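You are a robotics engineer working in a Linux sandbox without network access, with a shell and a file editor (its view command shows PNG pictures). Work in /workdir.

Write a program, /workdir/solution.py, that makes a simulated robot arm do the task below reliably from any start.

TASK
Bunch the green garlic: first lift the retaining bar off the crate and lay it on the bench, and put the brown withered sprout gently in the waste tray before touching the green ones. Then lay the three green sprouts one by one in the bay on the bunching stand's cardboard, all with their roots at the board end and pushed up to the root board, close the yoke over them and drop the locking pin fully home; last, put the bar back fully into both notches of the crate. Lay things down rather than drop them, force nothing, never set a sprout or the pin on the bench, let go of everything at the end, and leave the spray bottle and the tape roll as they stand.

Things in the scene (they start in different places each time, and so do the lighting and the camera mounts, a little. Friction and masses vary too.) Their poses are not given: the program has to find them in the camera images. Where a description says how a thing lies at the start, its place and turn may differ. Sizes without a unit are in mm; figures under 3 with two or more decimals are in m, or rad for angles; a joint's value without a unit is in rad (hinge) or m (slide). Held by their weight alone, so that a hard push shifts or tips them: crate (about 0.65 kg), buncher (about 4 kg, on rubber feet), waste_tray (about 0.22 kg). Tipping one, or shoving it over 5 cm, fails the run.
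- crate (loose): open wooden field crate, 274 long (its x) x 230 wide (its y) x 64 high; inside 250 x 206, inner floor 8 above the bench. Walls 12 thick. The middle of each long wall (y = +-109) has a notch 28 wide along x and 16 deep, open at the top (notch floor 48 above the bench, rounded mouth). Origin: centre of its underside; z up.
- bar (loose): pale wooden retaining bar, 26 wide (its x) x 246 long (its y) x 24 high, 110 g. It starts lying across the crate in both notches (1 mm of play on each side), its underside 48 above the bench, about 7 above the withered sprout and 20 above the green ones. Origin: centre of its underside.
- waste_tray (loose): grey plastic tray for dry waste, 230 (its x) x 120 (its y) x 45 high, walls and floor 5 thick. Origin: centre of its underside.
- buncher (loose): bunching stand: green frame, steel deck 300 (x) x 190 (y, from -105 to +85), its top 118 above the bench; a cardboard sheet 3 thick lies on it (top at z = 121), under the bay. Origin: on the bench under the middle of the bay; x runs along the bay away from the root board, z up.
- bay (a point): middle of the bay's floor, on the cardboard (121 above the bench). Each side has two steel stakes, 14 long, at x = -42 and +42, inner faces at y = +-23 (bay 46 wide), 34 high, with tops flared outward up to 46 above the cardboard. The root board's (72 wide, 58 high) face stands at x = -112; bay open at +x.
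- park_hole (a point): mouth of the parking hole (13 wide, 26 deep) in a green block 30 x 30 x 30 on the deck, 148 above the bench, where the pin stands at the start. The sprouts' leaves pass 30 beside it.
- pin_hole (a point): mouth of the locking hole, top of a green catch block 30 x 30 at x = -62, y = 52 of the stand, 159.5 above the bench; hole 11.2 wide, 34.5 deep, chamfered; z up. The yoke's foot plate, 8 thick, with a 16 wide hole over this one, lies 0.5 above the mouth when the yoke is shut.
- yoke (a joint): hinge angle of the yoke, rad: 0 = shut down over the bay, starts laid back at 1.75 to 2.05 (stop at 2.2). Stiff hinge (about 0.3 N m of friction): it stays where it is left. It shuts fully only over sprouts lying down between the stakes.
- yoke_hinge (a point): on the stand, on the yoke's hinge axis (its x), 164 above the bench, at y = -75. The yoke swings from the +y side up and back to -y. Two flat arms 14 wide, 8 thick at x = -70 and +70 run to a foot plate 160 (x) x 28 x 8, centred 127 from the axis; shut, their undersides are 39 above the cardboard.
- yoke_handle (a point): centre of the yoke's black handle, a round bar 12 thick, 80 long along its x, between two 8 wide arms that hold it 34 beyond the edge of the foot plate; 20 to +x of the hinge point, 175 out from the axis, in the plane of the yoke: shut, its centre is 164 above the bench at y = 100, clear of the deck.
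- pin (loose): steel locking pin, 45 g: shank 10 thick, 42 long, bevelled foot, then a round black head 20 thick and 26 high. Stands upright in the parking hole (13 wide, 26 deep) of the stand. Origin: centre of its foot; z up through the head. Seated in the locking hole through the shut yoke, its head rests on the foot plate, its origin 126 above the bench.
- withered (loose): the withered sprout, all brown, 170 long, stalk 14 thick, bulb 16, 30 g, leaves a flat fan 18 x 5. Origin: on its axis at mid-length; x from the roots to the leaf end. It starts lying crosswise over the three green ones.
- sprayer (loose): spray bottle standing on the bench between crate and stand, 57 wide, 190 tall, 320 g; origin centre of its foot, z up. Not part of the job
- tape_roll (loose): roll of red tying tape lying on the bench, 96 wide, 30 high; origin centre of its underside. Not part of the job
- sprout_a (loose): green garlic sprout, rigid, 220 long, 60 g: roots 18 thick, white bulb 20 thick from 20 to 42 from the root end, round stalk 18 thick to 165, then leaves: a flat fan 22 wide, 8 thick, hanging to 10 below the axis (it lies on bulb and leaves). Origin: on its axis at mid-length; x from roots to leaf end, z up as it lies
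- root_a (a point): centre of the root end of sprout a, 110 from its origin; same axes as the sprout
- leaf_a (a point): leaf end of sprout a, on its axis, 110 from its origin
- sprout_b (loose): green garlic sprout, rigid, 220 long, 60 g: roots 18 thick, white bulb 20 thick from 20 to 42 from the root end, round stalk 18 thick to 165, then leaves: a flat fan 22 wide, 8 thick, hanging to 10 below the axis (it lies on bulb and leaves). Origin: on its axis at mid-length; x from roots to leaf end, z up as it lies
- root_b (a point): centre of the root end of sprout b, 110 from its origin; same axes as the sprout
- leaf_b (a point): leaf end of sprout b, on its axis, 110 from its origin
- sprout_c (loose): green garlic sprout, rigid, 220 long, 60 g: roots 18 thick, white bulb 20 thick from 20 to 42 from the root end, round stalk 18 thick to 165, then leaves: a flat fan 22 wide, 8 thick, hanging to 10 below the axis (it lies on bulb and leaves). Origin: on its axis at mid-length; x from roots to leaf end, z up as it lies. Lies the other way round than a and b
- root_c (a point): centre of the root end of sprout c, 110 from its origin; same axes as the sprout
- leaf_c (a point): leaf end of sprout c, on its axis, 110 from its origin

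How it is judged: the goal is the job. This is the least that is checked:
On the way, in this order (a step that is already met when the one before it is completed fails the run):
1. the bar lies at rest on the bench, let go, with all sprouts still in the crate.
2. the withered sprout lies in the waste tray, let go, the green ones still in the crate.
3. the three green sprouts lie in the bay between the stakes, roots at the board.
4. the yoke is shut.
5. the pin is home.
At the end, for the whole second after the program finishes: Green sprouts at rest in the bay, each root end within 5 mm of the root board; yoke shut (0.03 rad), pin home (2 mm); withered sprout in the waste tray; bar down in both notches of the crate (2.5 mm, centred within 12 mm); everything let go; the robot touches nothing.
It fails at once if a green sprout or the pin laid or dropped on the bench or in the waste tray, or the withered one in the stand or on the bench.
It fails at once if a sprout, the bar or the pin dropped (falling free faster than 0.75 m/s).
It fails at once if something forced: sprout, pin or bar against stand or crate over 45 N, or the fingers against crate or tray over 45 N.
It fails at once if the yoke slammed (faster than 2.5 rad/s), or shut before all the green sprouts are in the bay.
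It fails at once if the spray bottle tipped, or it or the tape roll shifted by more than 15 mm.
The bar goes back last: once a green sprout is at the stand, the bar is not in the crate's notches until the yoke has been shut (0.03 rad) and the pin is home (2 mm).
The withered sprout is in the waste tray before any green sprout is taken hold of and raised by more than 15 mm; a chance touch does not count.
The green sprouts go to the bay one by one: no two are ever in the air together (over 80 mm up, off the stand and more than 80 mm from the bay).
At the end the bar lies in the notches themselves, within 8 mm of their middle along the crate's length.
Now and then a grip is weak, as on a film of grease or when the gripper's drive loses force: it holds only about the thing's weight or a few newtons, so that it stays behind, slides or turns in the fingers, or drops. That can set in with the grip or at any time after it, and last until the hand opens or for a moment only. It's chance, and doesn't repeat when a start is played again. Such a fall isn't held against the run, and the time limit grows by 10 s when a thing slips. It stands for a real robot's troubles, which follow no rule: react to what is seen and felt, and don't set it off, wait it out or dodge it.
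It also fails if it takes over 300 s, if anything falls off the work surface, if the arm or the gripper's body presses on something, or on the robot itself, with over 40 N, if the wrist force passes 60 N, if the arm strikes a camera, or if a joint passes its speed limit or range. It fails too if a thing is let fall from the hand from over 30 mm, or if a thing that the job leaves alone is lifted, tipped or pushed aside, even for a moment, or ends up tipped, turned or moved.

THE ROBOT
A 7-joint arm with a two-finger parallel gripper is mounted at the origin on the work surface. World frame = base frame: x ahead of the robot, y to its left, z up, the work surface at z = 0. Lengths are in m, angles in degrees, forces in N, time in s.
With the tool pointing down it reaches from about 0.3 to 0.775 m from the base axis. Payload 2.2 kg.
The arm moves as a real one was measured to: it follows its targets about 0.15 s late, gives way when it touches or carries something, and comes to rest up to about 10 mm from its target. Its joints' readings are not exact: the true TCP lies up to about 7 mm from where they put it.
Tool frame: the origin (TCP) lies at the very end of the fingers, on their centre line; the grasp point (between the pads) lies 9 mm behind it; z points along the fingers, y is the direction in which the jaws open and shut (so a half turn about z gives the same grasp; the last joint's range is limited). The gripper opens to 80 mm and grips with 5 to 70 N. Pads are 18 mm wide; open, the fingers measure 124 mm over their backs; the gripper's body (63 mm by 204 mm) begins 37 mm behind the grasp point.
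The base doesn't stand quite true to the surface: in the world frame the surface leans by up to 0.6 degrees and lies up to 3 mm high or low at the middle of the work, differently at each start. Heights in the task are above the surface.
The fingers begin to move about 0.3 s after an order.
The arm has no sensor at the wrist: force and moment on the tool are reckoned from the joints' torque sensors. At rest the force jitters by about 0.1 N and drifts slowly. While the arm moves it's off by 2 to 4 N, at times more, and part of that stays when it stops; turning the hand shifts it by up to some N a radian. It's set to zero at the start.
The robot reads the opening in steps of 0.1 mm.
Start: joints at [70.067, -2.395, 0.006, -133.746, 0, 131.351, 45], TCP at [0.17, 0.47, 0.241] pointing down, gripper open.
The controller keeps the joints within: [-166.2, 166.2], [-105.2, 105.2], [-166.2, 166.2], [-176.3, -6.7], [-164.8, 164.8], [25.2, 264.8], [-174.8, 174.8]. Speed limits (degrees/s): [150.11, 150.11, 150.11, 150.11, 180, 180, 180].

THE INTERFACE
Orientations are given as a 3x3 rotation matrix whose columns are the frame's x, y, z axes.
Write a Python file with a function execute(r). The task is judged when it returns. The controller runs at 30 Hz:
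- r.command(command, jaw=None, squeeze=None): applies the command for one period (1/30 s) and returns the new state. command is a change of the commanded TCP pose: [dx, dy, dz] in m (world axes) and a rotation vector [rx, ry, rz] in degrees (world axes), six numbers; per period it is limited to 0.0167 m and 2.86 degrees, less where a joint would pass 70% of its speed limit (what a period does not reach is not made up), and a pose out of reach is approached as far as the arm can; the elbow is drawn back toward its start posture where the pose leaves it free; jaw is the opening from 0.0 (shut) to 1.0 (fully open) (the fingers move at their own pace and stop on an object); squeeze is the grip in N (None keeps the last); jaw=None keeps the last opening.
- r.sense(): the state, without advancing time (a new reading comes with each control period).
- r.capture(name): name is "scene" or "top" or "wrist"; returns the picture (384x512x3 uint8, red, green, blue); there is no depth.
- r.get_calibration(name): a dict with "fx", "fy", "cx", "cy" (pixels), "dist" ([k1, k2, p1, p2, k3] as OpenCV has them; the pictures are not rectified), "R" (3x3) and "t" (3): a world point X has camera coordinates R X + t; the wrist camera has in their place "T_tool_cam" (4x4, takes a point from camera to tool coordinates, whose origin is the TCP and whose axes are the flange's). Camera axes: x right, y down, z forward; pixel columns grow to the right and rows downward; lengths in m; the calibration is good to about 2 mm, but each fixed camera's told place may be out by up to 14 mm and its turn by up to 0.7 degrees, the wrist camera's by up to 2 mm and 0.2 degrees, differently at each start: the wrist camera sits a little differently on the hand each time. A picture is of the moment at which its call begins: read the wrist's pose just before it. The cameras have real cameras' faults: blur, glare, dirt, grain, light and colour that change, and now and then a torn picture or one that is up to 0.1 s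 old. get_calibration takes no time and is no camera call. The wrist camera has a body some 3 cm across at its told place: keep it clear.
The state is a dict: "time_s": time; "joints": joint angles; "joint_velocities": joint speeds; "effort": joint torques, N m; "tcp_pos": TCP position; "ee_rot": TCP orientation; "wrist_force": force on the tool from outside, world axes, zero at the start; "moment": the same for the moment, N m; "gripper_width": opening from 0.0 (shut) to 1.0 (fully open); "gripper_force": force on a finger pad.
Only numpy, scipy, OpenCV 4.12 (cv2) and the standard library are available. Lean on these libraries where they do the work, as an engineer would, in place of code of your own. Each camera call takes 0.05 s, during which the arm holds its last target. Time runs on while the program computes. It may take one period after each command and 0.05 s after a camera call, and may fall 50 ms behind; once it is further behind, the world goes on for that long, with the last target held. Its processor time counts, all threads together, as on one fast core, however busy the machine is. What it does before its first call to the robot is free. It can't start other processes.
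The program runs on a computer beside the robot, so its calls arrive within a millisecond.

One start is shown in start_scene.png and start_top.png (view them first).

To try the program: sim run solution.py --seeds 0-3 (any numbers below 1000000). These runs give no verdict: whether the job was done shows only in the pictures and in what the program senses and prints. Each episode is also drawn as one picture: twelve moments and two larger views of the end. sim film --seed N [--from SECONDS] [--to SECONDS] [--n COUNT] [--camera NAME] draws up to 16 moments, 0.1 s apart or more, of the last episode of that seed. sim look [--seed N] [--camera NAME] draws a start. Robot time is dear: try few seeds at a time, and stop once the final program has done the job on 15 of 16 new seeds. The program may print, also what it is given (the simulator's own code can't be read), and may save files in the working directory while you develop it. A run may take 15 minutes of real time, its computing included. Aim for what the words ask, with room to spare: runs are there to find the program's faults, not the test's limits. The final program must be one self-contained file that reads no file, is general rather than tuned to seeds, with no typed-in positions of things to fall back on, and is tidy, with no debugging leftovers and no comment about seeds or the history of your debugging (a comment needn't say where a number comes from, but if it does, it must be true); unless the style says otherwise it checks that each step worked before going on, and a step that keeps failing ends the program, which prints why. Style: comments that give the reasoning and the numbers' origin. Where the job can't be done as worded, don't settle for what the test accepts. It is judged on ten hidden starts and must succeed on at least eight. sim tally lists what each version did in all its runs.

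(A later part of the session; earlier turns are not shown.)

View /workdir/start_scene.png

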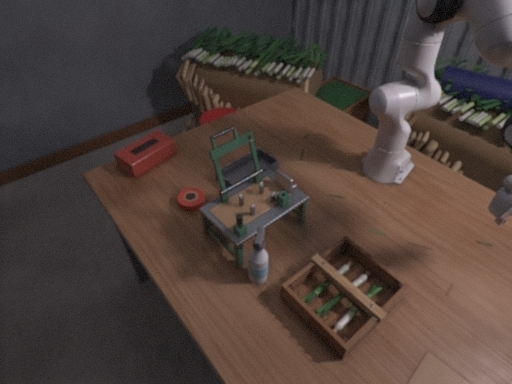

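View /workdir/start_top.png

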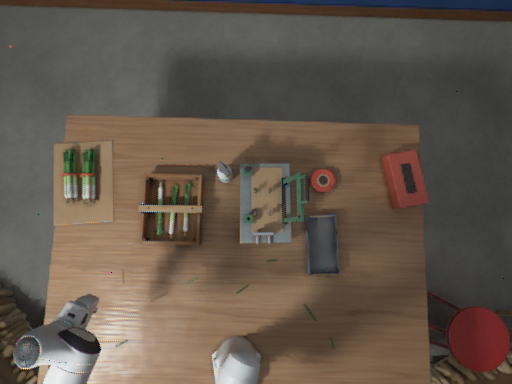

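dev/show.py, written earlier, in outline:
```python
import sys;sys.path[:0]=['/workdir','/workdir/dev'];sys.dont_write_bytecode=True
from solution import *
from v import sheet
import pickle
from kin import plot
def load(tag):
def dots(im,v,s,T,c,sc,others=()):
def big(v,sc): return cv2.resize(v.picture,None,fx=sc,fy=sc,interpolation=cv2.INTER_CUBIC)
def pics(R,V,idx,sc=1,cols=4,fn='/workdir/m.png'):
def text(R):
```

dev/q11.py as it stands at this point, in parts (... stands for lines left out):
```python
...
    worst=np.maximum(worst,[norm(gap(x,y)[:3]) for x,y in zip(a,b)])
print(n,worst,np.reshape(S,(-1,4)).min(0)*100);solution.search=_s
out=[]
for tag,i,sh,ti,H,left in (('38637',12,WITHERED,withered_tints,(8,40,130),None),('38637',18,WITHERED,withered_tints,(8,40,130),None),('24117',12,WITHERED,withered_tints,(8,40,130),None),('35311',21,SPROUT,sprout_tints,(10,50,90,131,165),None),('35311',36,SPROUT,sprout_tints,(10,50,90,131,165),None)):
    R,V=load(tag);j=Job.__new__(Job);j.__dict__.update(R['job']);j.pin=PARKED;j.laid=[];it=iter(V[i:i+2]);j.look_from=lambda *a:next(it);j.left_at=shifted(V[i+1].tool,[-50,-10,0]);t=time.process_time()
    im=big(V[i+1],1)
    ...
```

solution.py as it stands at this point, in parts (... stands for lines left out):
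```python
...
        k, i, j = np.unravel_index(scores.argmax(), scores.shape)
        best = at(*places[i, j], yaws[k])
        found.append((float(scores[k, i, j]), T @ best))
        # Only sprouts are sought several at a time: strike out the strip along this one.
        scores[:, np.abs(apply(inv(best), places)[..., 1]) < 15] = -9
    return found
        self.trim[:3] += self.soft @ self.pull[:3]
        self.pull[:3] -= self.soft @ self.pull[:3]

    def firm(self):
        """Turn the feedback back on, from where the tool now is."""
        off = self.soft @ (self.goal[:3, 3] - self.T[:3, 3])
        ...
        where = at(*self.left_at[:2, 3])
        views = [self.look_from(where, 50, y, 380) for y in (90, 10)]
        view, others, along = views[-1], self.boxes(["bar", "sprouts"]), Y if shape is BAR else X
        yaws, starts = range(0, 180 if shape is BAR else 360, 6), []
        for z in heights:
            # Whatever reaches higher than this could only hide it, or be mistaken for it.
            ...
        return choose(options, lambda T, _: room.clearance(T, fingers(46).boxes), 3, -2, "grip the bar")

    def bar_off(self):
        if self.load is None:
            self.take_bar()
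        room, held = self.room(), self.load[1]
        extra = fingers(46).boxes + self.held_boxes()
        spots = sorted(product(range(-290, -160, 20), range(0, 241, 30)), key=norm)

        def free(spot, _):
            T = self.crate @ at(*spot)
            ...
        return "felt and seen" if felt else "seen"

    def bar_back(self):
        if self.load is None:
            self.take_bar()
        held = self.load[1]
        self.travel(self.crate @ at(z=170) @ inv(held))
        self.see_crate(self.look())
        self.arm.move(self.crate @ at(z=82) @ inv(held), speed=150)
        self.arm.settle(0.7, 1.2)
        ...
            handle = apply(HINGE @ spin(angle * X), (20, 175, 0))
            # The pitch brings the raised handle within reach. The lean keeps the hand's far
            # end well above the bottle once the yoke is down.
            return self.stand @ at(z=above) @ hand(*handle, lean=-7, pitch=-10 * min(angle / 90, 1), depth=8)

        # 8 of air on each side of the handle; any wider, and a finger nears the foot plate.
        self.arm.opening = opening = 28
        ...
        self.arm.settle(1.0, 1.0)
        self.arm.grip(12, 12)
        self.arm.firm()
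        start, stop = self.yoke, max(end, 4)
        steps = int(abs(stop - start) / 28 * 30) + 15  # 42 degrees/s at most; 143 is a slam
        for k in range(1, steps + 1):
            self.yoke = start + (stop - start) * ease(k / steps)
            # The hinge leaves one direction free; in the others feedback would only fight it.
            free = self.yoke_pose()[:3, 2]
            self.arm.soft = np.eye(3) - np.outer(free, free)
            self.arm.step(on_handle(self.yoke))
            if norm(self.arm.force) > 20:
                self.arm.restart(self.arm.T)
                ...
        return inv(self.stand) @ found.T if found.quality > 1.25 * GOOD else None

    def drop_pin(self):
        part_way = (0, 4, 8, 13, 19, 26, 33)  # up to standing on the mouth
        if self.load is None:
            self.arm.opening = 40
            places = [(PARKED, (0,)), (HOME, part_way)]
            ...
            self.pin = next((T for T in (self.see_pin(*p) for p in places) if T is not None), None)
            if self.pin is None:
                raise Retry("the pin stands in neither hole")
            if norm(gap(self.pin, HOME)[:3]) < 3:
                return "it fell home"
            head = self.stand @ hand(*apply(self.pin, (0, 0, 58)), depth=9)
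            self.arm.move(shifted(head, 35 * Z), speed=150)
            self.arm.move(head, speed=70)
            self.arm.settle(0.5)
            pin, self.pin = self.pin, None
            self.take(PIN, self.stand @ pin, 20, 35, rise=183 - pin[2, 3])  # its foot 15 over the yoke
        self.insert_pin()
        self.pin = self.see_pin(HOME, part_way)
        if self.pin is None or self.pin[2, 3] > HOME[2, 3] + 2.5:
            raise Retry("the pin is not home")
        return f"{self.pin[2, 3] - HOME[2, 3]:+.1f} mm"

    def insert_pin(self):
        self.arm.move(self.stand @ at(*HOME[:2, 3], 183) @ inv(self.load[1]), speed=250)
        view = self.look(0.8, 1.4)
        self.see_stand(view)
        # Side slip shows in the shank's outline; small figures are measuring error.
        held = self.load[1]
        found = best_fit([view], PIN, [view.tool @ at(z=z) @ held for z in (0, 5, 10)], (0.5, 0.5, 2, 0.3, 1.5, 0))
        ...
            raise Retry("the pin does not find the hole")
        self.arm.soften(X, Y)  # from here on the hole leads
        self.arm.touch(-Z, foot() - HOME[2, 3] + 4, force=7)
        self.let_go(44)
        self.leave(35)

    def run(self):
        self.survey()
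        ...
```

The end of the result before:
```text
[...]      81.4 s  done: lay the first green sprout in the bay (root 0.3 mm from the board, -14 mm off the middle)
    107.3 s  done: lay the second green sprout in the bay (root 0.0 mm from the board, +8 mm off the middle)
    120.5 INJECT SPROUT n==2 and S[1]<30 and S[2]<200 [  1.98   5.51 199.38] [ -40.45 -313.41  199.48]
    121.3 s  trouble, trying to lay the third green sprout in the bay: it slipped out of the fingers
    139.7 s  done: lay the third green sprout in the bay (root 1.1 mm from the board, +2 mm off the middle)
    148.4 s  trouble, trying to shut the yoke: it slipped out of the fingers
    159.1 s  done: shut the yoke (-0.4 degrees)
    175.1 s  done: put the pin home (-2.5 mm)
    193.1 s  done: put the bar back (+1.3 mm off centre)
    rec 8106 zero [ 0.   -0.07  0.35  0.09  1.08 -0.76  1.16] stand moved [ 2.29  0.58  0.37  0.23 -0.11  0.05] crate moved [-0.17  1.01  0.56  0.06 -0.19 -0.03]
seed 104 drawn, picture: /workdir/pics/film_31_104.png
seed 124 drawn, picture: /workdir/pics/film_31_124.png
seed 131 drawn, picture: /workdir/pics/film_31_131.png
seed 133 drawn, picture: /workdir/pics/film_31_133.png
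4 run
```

```bash
cd /workdir/dev && python3 show.py 37981 c 133 149; python3 show.py 13715 p 10 26; for t in 37981 48007 8106 13715 30955; do python3 show.py $t t | cut -c1-150 | grep -A22 -E "grip.*\(20, 35" | grep -E "grip|touch|_pin"| head -7; done; cat > q12.py <<'E'
from show import *
R,V=load('13715');pics(R,V,range(len(V)-16,len(V)-4),1,4,'/workdir/m3.png')
E
python3 q12.py
```

View /workdir/m2.png

View /workdir/m.png

View /workdir/m3.png

```text
 154.2 grip 0.7s (20, 35) None w=18.0 stand[115.6  55.9 170.3] crate[ 137.2 -348.9  167.8]
 157.9   fit insert_pin #30 q=0.43 d=[-0.1  0.  -1.  -0.1 -0.9  0. ] p=[ 482.4 -104.   184.1]
 161.1 touch 1.9s (array([-0., -0., -1.]), 28) False w=18.0 stand[-61.8  51.8 197.4] crate[ -38.8 -371.   196.1]
 162.9 touch 1.8s (array([-0., -0., -1.]), np.float64(27.09666411822235)) True w=18.0 stand[-61.   51.  174.2] crate[ -38.1 -371.5  172.9]
 165.8   fit see_pin #31 q=0.61 d=[-0.1 -0.5 -1.7  0.1 -0.2  0. ] p=[ 482.2 -103.9  125.2]
 173.4 grip 0.7s (26, 35) None w=25.6 stand[-155.4  614.8    7.9] crate[-189.1  181.6   12.6]
 181.2 touch 2.4s (array([-0., -0., -1.]), 41) True w=25.6 stand[ 15.4 416.4  56.5] crate[ 0.4  0.6 57.4]
 192.4 grip 0.7s (20, 35) None w=18.0 stand[114.7  55.5 170.6] crate[ 181.7 -276.5  170.6]
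 196.1   fit insert_pin #33 q=0.46 d=[-0.1 -0.  -0.8 -0.1  0.2  0. ] p=[539.2 -11.4 185.9]
 199.3 touch 1.9s (array([-0., -0., -1.]), 28) False w=18.0 stand[-62.   51.9 198. ] crate[   5.8 -293.8  197.9]
 201.1 touch 1.8s (array([-0., -0., -1.]), np.float64(27.383868963747688)) True w=18.0 stand[-61.6  52.  174.3] crate[   6.2 -293.7  174.2]
 204.1   fit see_pin #34 q=0.64 d=[-0.5  0.2 -3.3  0.1 -0.7 -0. ] p=[538.1 -11.4 124.7]
 211.4 grip 0.7s (26, 35) None w=25.6 stand[-225.5  538.9    9.5] crate[-190.9  181.     9.9]
 219.4 touch 2.5s (array([-0., -0., -1.]), 41) True w=25.6 stand[-46.5 345.5  57.4] crate[ 0.7  0.2 57.7]
 163.6 grip 0.7s (20, 35) None w=18.0 stand[114.9  54.9 170.9] crate[  68.1 -255.8  171.4]
 167.3   fit insert_pin #33 q=0.45 d=[-0.   0.5  1.8 -0.  -1.2 -0. ] p=[459.7 -42.7 185.6]
 170.7 touch 2.0s (array([-0., -0., -1.]), 28) False w=18.0 stand[-61.7  51.9 198.2] crate[-107.2 -271.6  198.4]
 172.5 touch 1.8s (array([-0., -0., -1.]), np.float64(27.312682781885485)) True w=18.0 stand[-61.4  52.  174.6] crate[-107.  -271.4  174.8]
 175.1   fit see_pin #34 q=0.44 d=[-0.1 -0.2 -2.5 -0.1 -0.3  0. ] p=[460.1 -43.2 127.5]
 182.2 grip 0.7s (26, 35) None w=25.6 stand[-112.6  507.5    6.9] crate[-191.4  179.5    8.2]
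 190.0 touch 2.6s (array([-0., -0., -1.]), 41) True w=25.6 stand[ 64.8 316.9  55.8] crate[ 0.3  0.4 56.9]
 216.8 grip 0.7s (20, 35) None w=18.0 stand[115.9  55.8 170.6] crate[  81.5 -427.6  171.3]
 220.5   fit insert_pin #41 q=0.57 d=[-0.1  0.3 -1.2 -0.1 -1.1  0. ] p=[ 461.5 -119.6  186. ]
 223.8 touch 2.0s (array([-0., -0., -1.]), 28) False w=18.0 stand[-61.2  52.  197.7] crate[ -95.1 -424.3  198.5]
 225.6 touch 1.8s (array([-0., -0., -1.]), np.float64(27.00645829560483)) True w=18.0 stand[-61.2  52.  174.6] crate[ -95.1 -424.4  175.4]
 228.6   fit see_pin #42 q=0.56 d=[-0.1 -0.3 -1.3 -0.3 -0.2  0. ] p=[ 461.5 -119.9  127.6]
 236.4 grip 0.7s (26, 35) None w=25.6 stand[-178.   653.1   12. ] crate[-189.6  179.8   11.1]
 193.5 grip 0.7s (20, 35) None w=18.0 stand[115.7  55.8 170.4] crate[  68.1 -312.4  171.2]
 197.1   fit see_pin #33 q=0.55 d=[ 0.4 -0.8 -0.1  0.6  0.2  0. ] p=[ 607.4 -109.4  124. ]
 199.5 grip 0.7s (20, 35) None w=18.2 stand[116.   53.8 170.7] crate[  68.4 -314.3  171.3]
 202.7   fit insert_pin #34 q=0.41 d=[ 0.2  0.7  3.7  0.2 -1.2 -0. ] p=[ 431.8 -120.   185.4]
 206.0 touch 2.0s (array([-0., -0., -1.]), 28) False w=18.2 stand[-61.2  51.3 197.7] crate[-107.5 -332.9  199.1]
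 207.8 touch 1.7s (array([-0., -0., -1.]), np.float64(26.967060314365995)) True w=18.2 stand[-61.1  51.5 175. ] crate[-107.6 -332.8  176.4]
 210.6   fit see_pin #35 q=0.56 d=[-0.1 -0.5 -1.3  0.1 -0.1  0. ] p=[ 430.6 -120.5  127.3]
```

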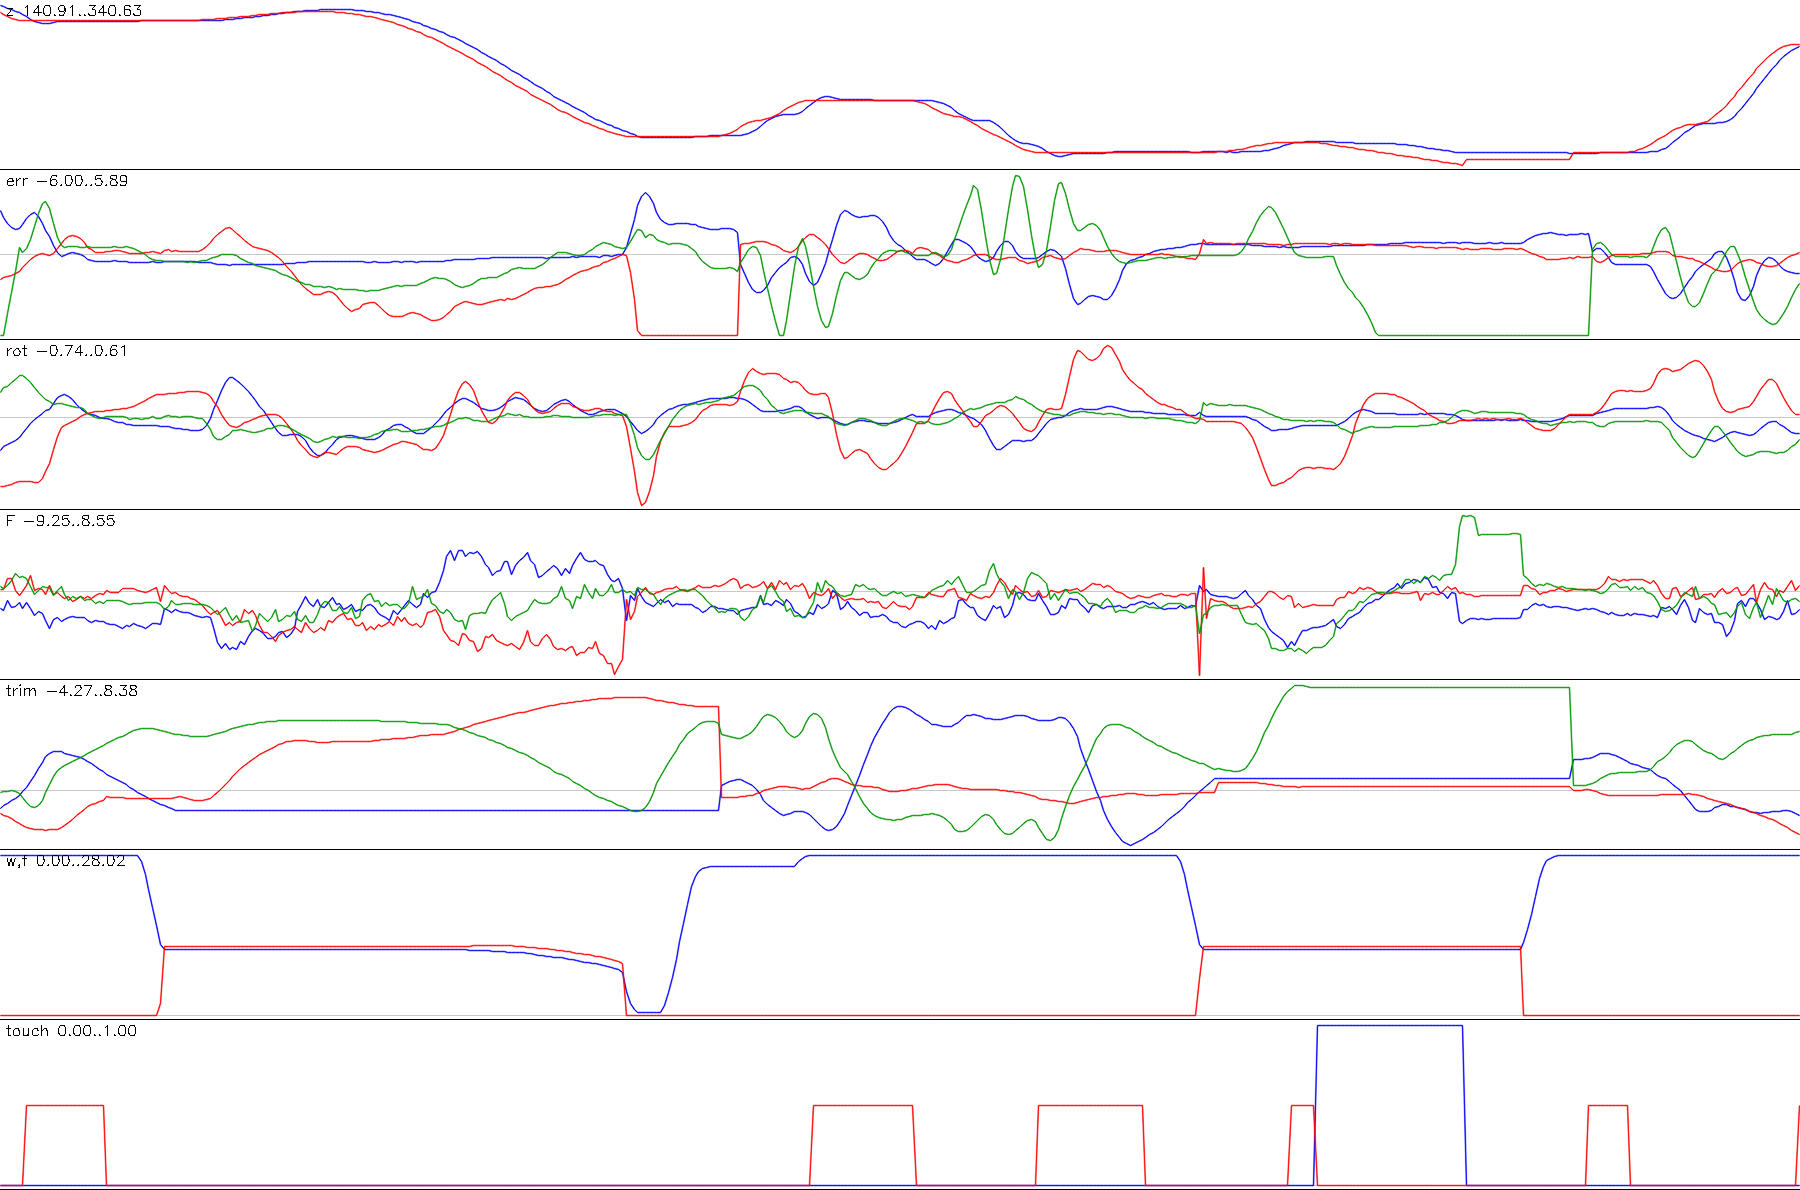

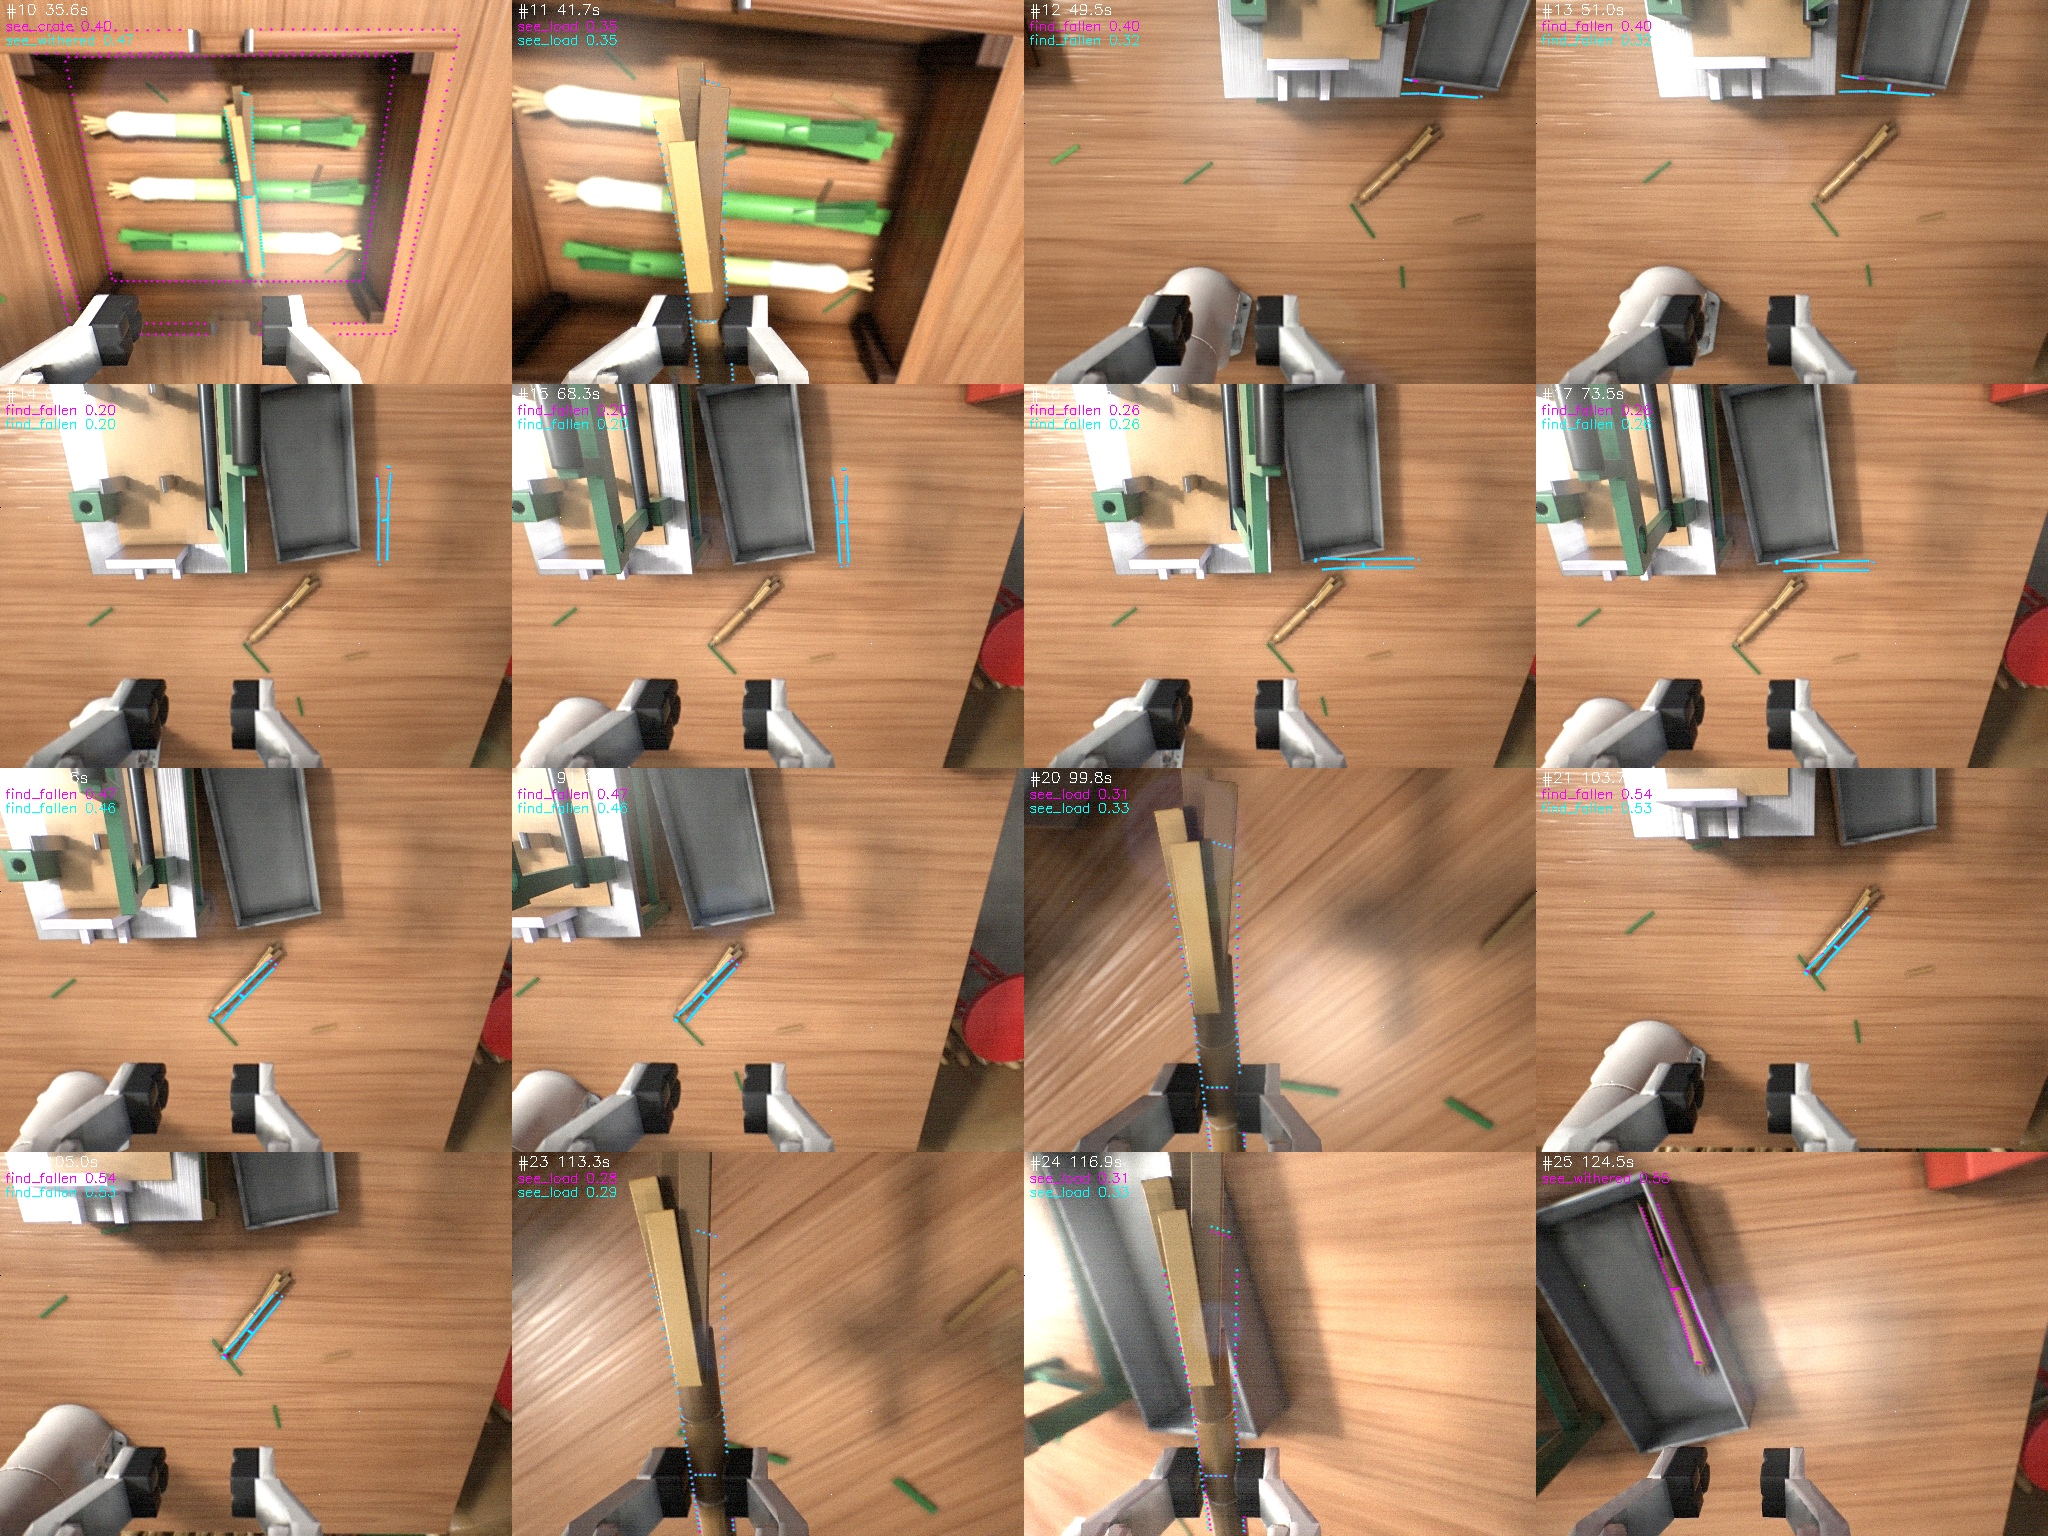

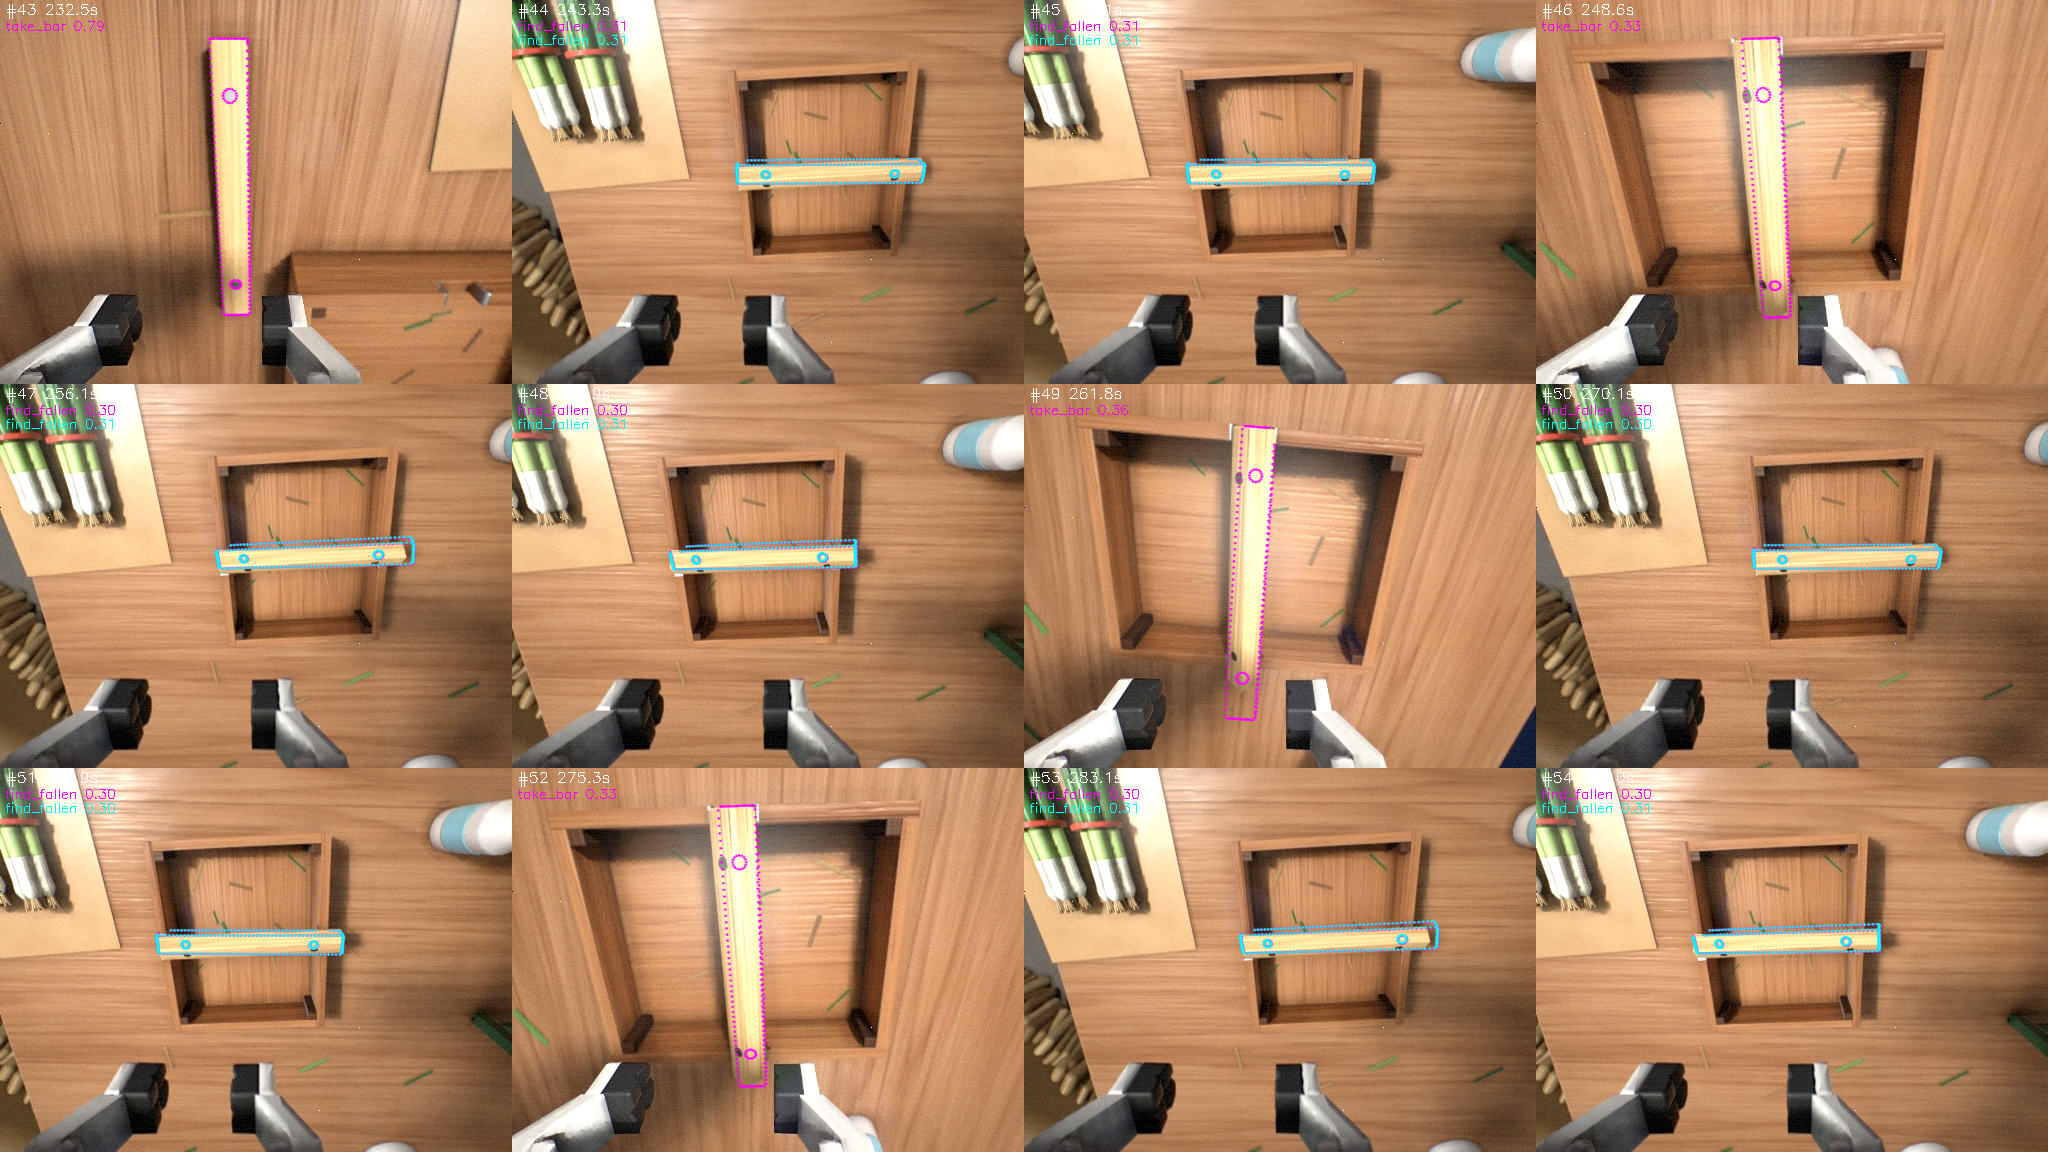

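```bash
cd /workdir && cat > dev/e15.py <<'E'
exec(open('dev/ed.py').read())
rep('''            return self.stand @ at(z=above) @ hand(*handle, lean=-7, pitch=-10 * min(angle / 90, 1), depth=8)
''','''            pitch = -10 * min(angle / 90, 1)
            return self.stand @ at(z=above) @ hand(*handle, lean=-7, pitch=pitch, depth=depth)

        # Rolling on the pad that pushes it, the handle creeps to the fingertips, by up to 0.1 mm
        # per degree. So the longer the swing, the deeper it is taken.
        depth = 8 + 0.05 * abs(self.yoke - end)''')
rep("start, stop = self.yoke, max(end, 4)","start, stop = self.yoke, max(end, min(self.yoke, 4))")
rep('''            # The hinge leaves one direction free; in the others feedback would only fight it.
            free = self.yoke_pose()[:3, 2]
            self.arm.soft = np.eye(3) - np.outer(free, free)
''','''            self.arm.guided(self.yoke_pose()[:3, 2])
''')
rep('''    def firm(self):''','''    def guided(self, free):
        """For a period in which a hinge leaves only one direction free: don't fight the others."""
        self.soft = np.eye(3) - np.outer(free, free)
        self.trim[:3] -= 0.1 * self.soft @ self.trim[:3]

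    def firm(self):''')
between("        yaws, starts = range(0, 180 if shape","            rays = [",'''        yaws, rough, starts = range(0, 180 if shape is BAR else 360, 6), [], []
        for z in heights:
            # Whatever reaches higher than this could only hide it, or be mistaken for it.
            taller = [box for box in others if box[0][2, 3] + box[1][2] > z + 25]
            clean = view.without([*known, *taller, *view.boxes])
            for _, T in search(clean, shape, shifted(where, z * Z), (170, 170), 3, yaws, tints(clean), count=4):
                rough.append(fit([clean], shape, T, (4, 4, 0, 0, 0, 4), (5, 3)))
        for T, *_ in sorted(rough, key=lambda f: -f.quality)[:3]:
''')
rep("        # Only sprouts are sought several at a time: strike out the strip along this one.","        # The next one has to lie off the strip along this one's x axis.")
rep('''        if self.load is None:
            self.take_bar()
        held = self.load[1]
        self.travel(self.crate @ at(z=170) @ inv(held))
        self.see_crate(self.look())
        self.arm.move(self.crate @ at(z=82) @ inv(held), speed=150)
''','''        if self.load is None:
            # The crate is measured first, so that the bar can be carried low.
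            self.see_crate(self.look_from(self.crate, 0, 10, 180, 90))
            self.take_bar()
        self.travel(self.crate @ at(z=82) @ inv(self.load[1]))
''')
between('''            if norm(gap(self.pin, HOME)[:3]) < 3:''','''            head = self.stand''','''            if is_home(self.pin):
                return "it fell home"
''')
rep('''        part_way = (0, 4, 8, 13, 19, 26, 33)  # up to standing on the mouth
''','''        def is_home(T):  # the camera reads its height 1 to 3 low
            return T is not None and norm(T[:2, 3] - HOME[:2, 3]) < 4 and T[2, 3] < HOME[2, 3] + 1.5

        part_way = (0, 4, 8, 13, 19, 26, 33)  # up to standing on the mouth
''')
between("        self.insert_pin()\n","    def insert_pin",'''        felt = self.insert_pin()
        self.pin = self.see_pin(HOME, part_way)
        if not is_home(self.pin):
            raise Retry("the pin is not home")
        return f"felt at {felt:+.1f} mm, seen at {self.pin[2, 3] - HOME[2, 3]:+.1f} mm"

''')
rep("    def insert_pin(self):\n",'''    def insert_pin(self):
        """Returns how far above home the pin stopped."""
''')
rep('''        self.let_go(44)
        self.leave(35)
''','''        short = foot() - HOME[2, 3]
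        self.let_go(44)
        self.leave(35)
        return short
''')
rep("        # Side slip shows in the shank's outline; small figures are measuring error.","        # It may have slid down in the fingers; under 4 is measuring error.")
save()
E
python3 dev/e15.py; cd dev; python3 - <<'E'
s=open('q11.py').read();i=s.index("n=0;");j=s.index("out=[]")
s=s[:i]+s[j:];s=s.replace("in (('38637',12","in (*[('13715',k,WITHERED,withered_tints,(8,40,130),None) for k in(12,14,16,18,21)],('38637',12").replace("m.png',3","m.png',4")
open('q13.py','w').write(s)
E
python3 q13.py
```

View /workdir/m.png

```text
13715 [ 246.1 -328.2    9.4] 135.1261325126727 0.2638817304234627 1.447012476
13715 [ 352.7 -385.    17.8] 89.42869894117317 28.60621979954088 1.4716249059999997
13715 [ 225.5 -319.2    9.5] 139.1267708381074 0.25442664270348175 1.4180051359999997
13715 [ 243.1 -325.     9.4] 137.80407149836887 0.25769229658040516 1.434056581
13715 [ 215.6 -326.4    9.5] 144.80945746749046 0.23887704434947307 1.4717494860000002
38637 [ 307.1 -232.    10.5] -13.57103771414209 -0.24164680998373436 1.3195894270000004
38637 [ 305.1 -231.2   10.5] -13.10728739351453 -0.23860919070604503 1.2589505939999999
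24117 [ 312.  -233.8   10.9] 12.359680579999212 0.26654654271464306 1.450439597999999
35311 [ 564.3 -111.3  132.7] -0.6431583716388044 0.2234158495748582 1.9688618069999997
35311 [ 550.7 -123.6  133.2] 3.6324661452998073 0.6384124431390479 1.9625165650000014
```

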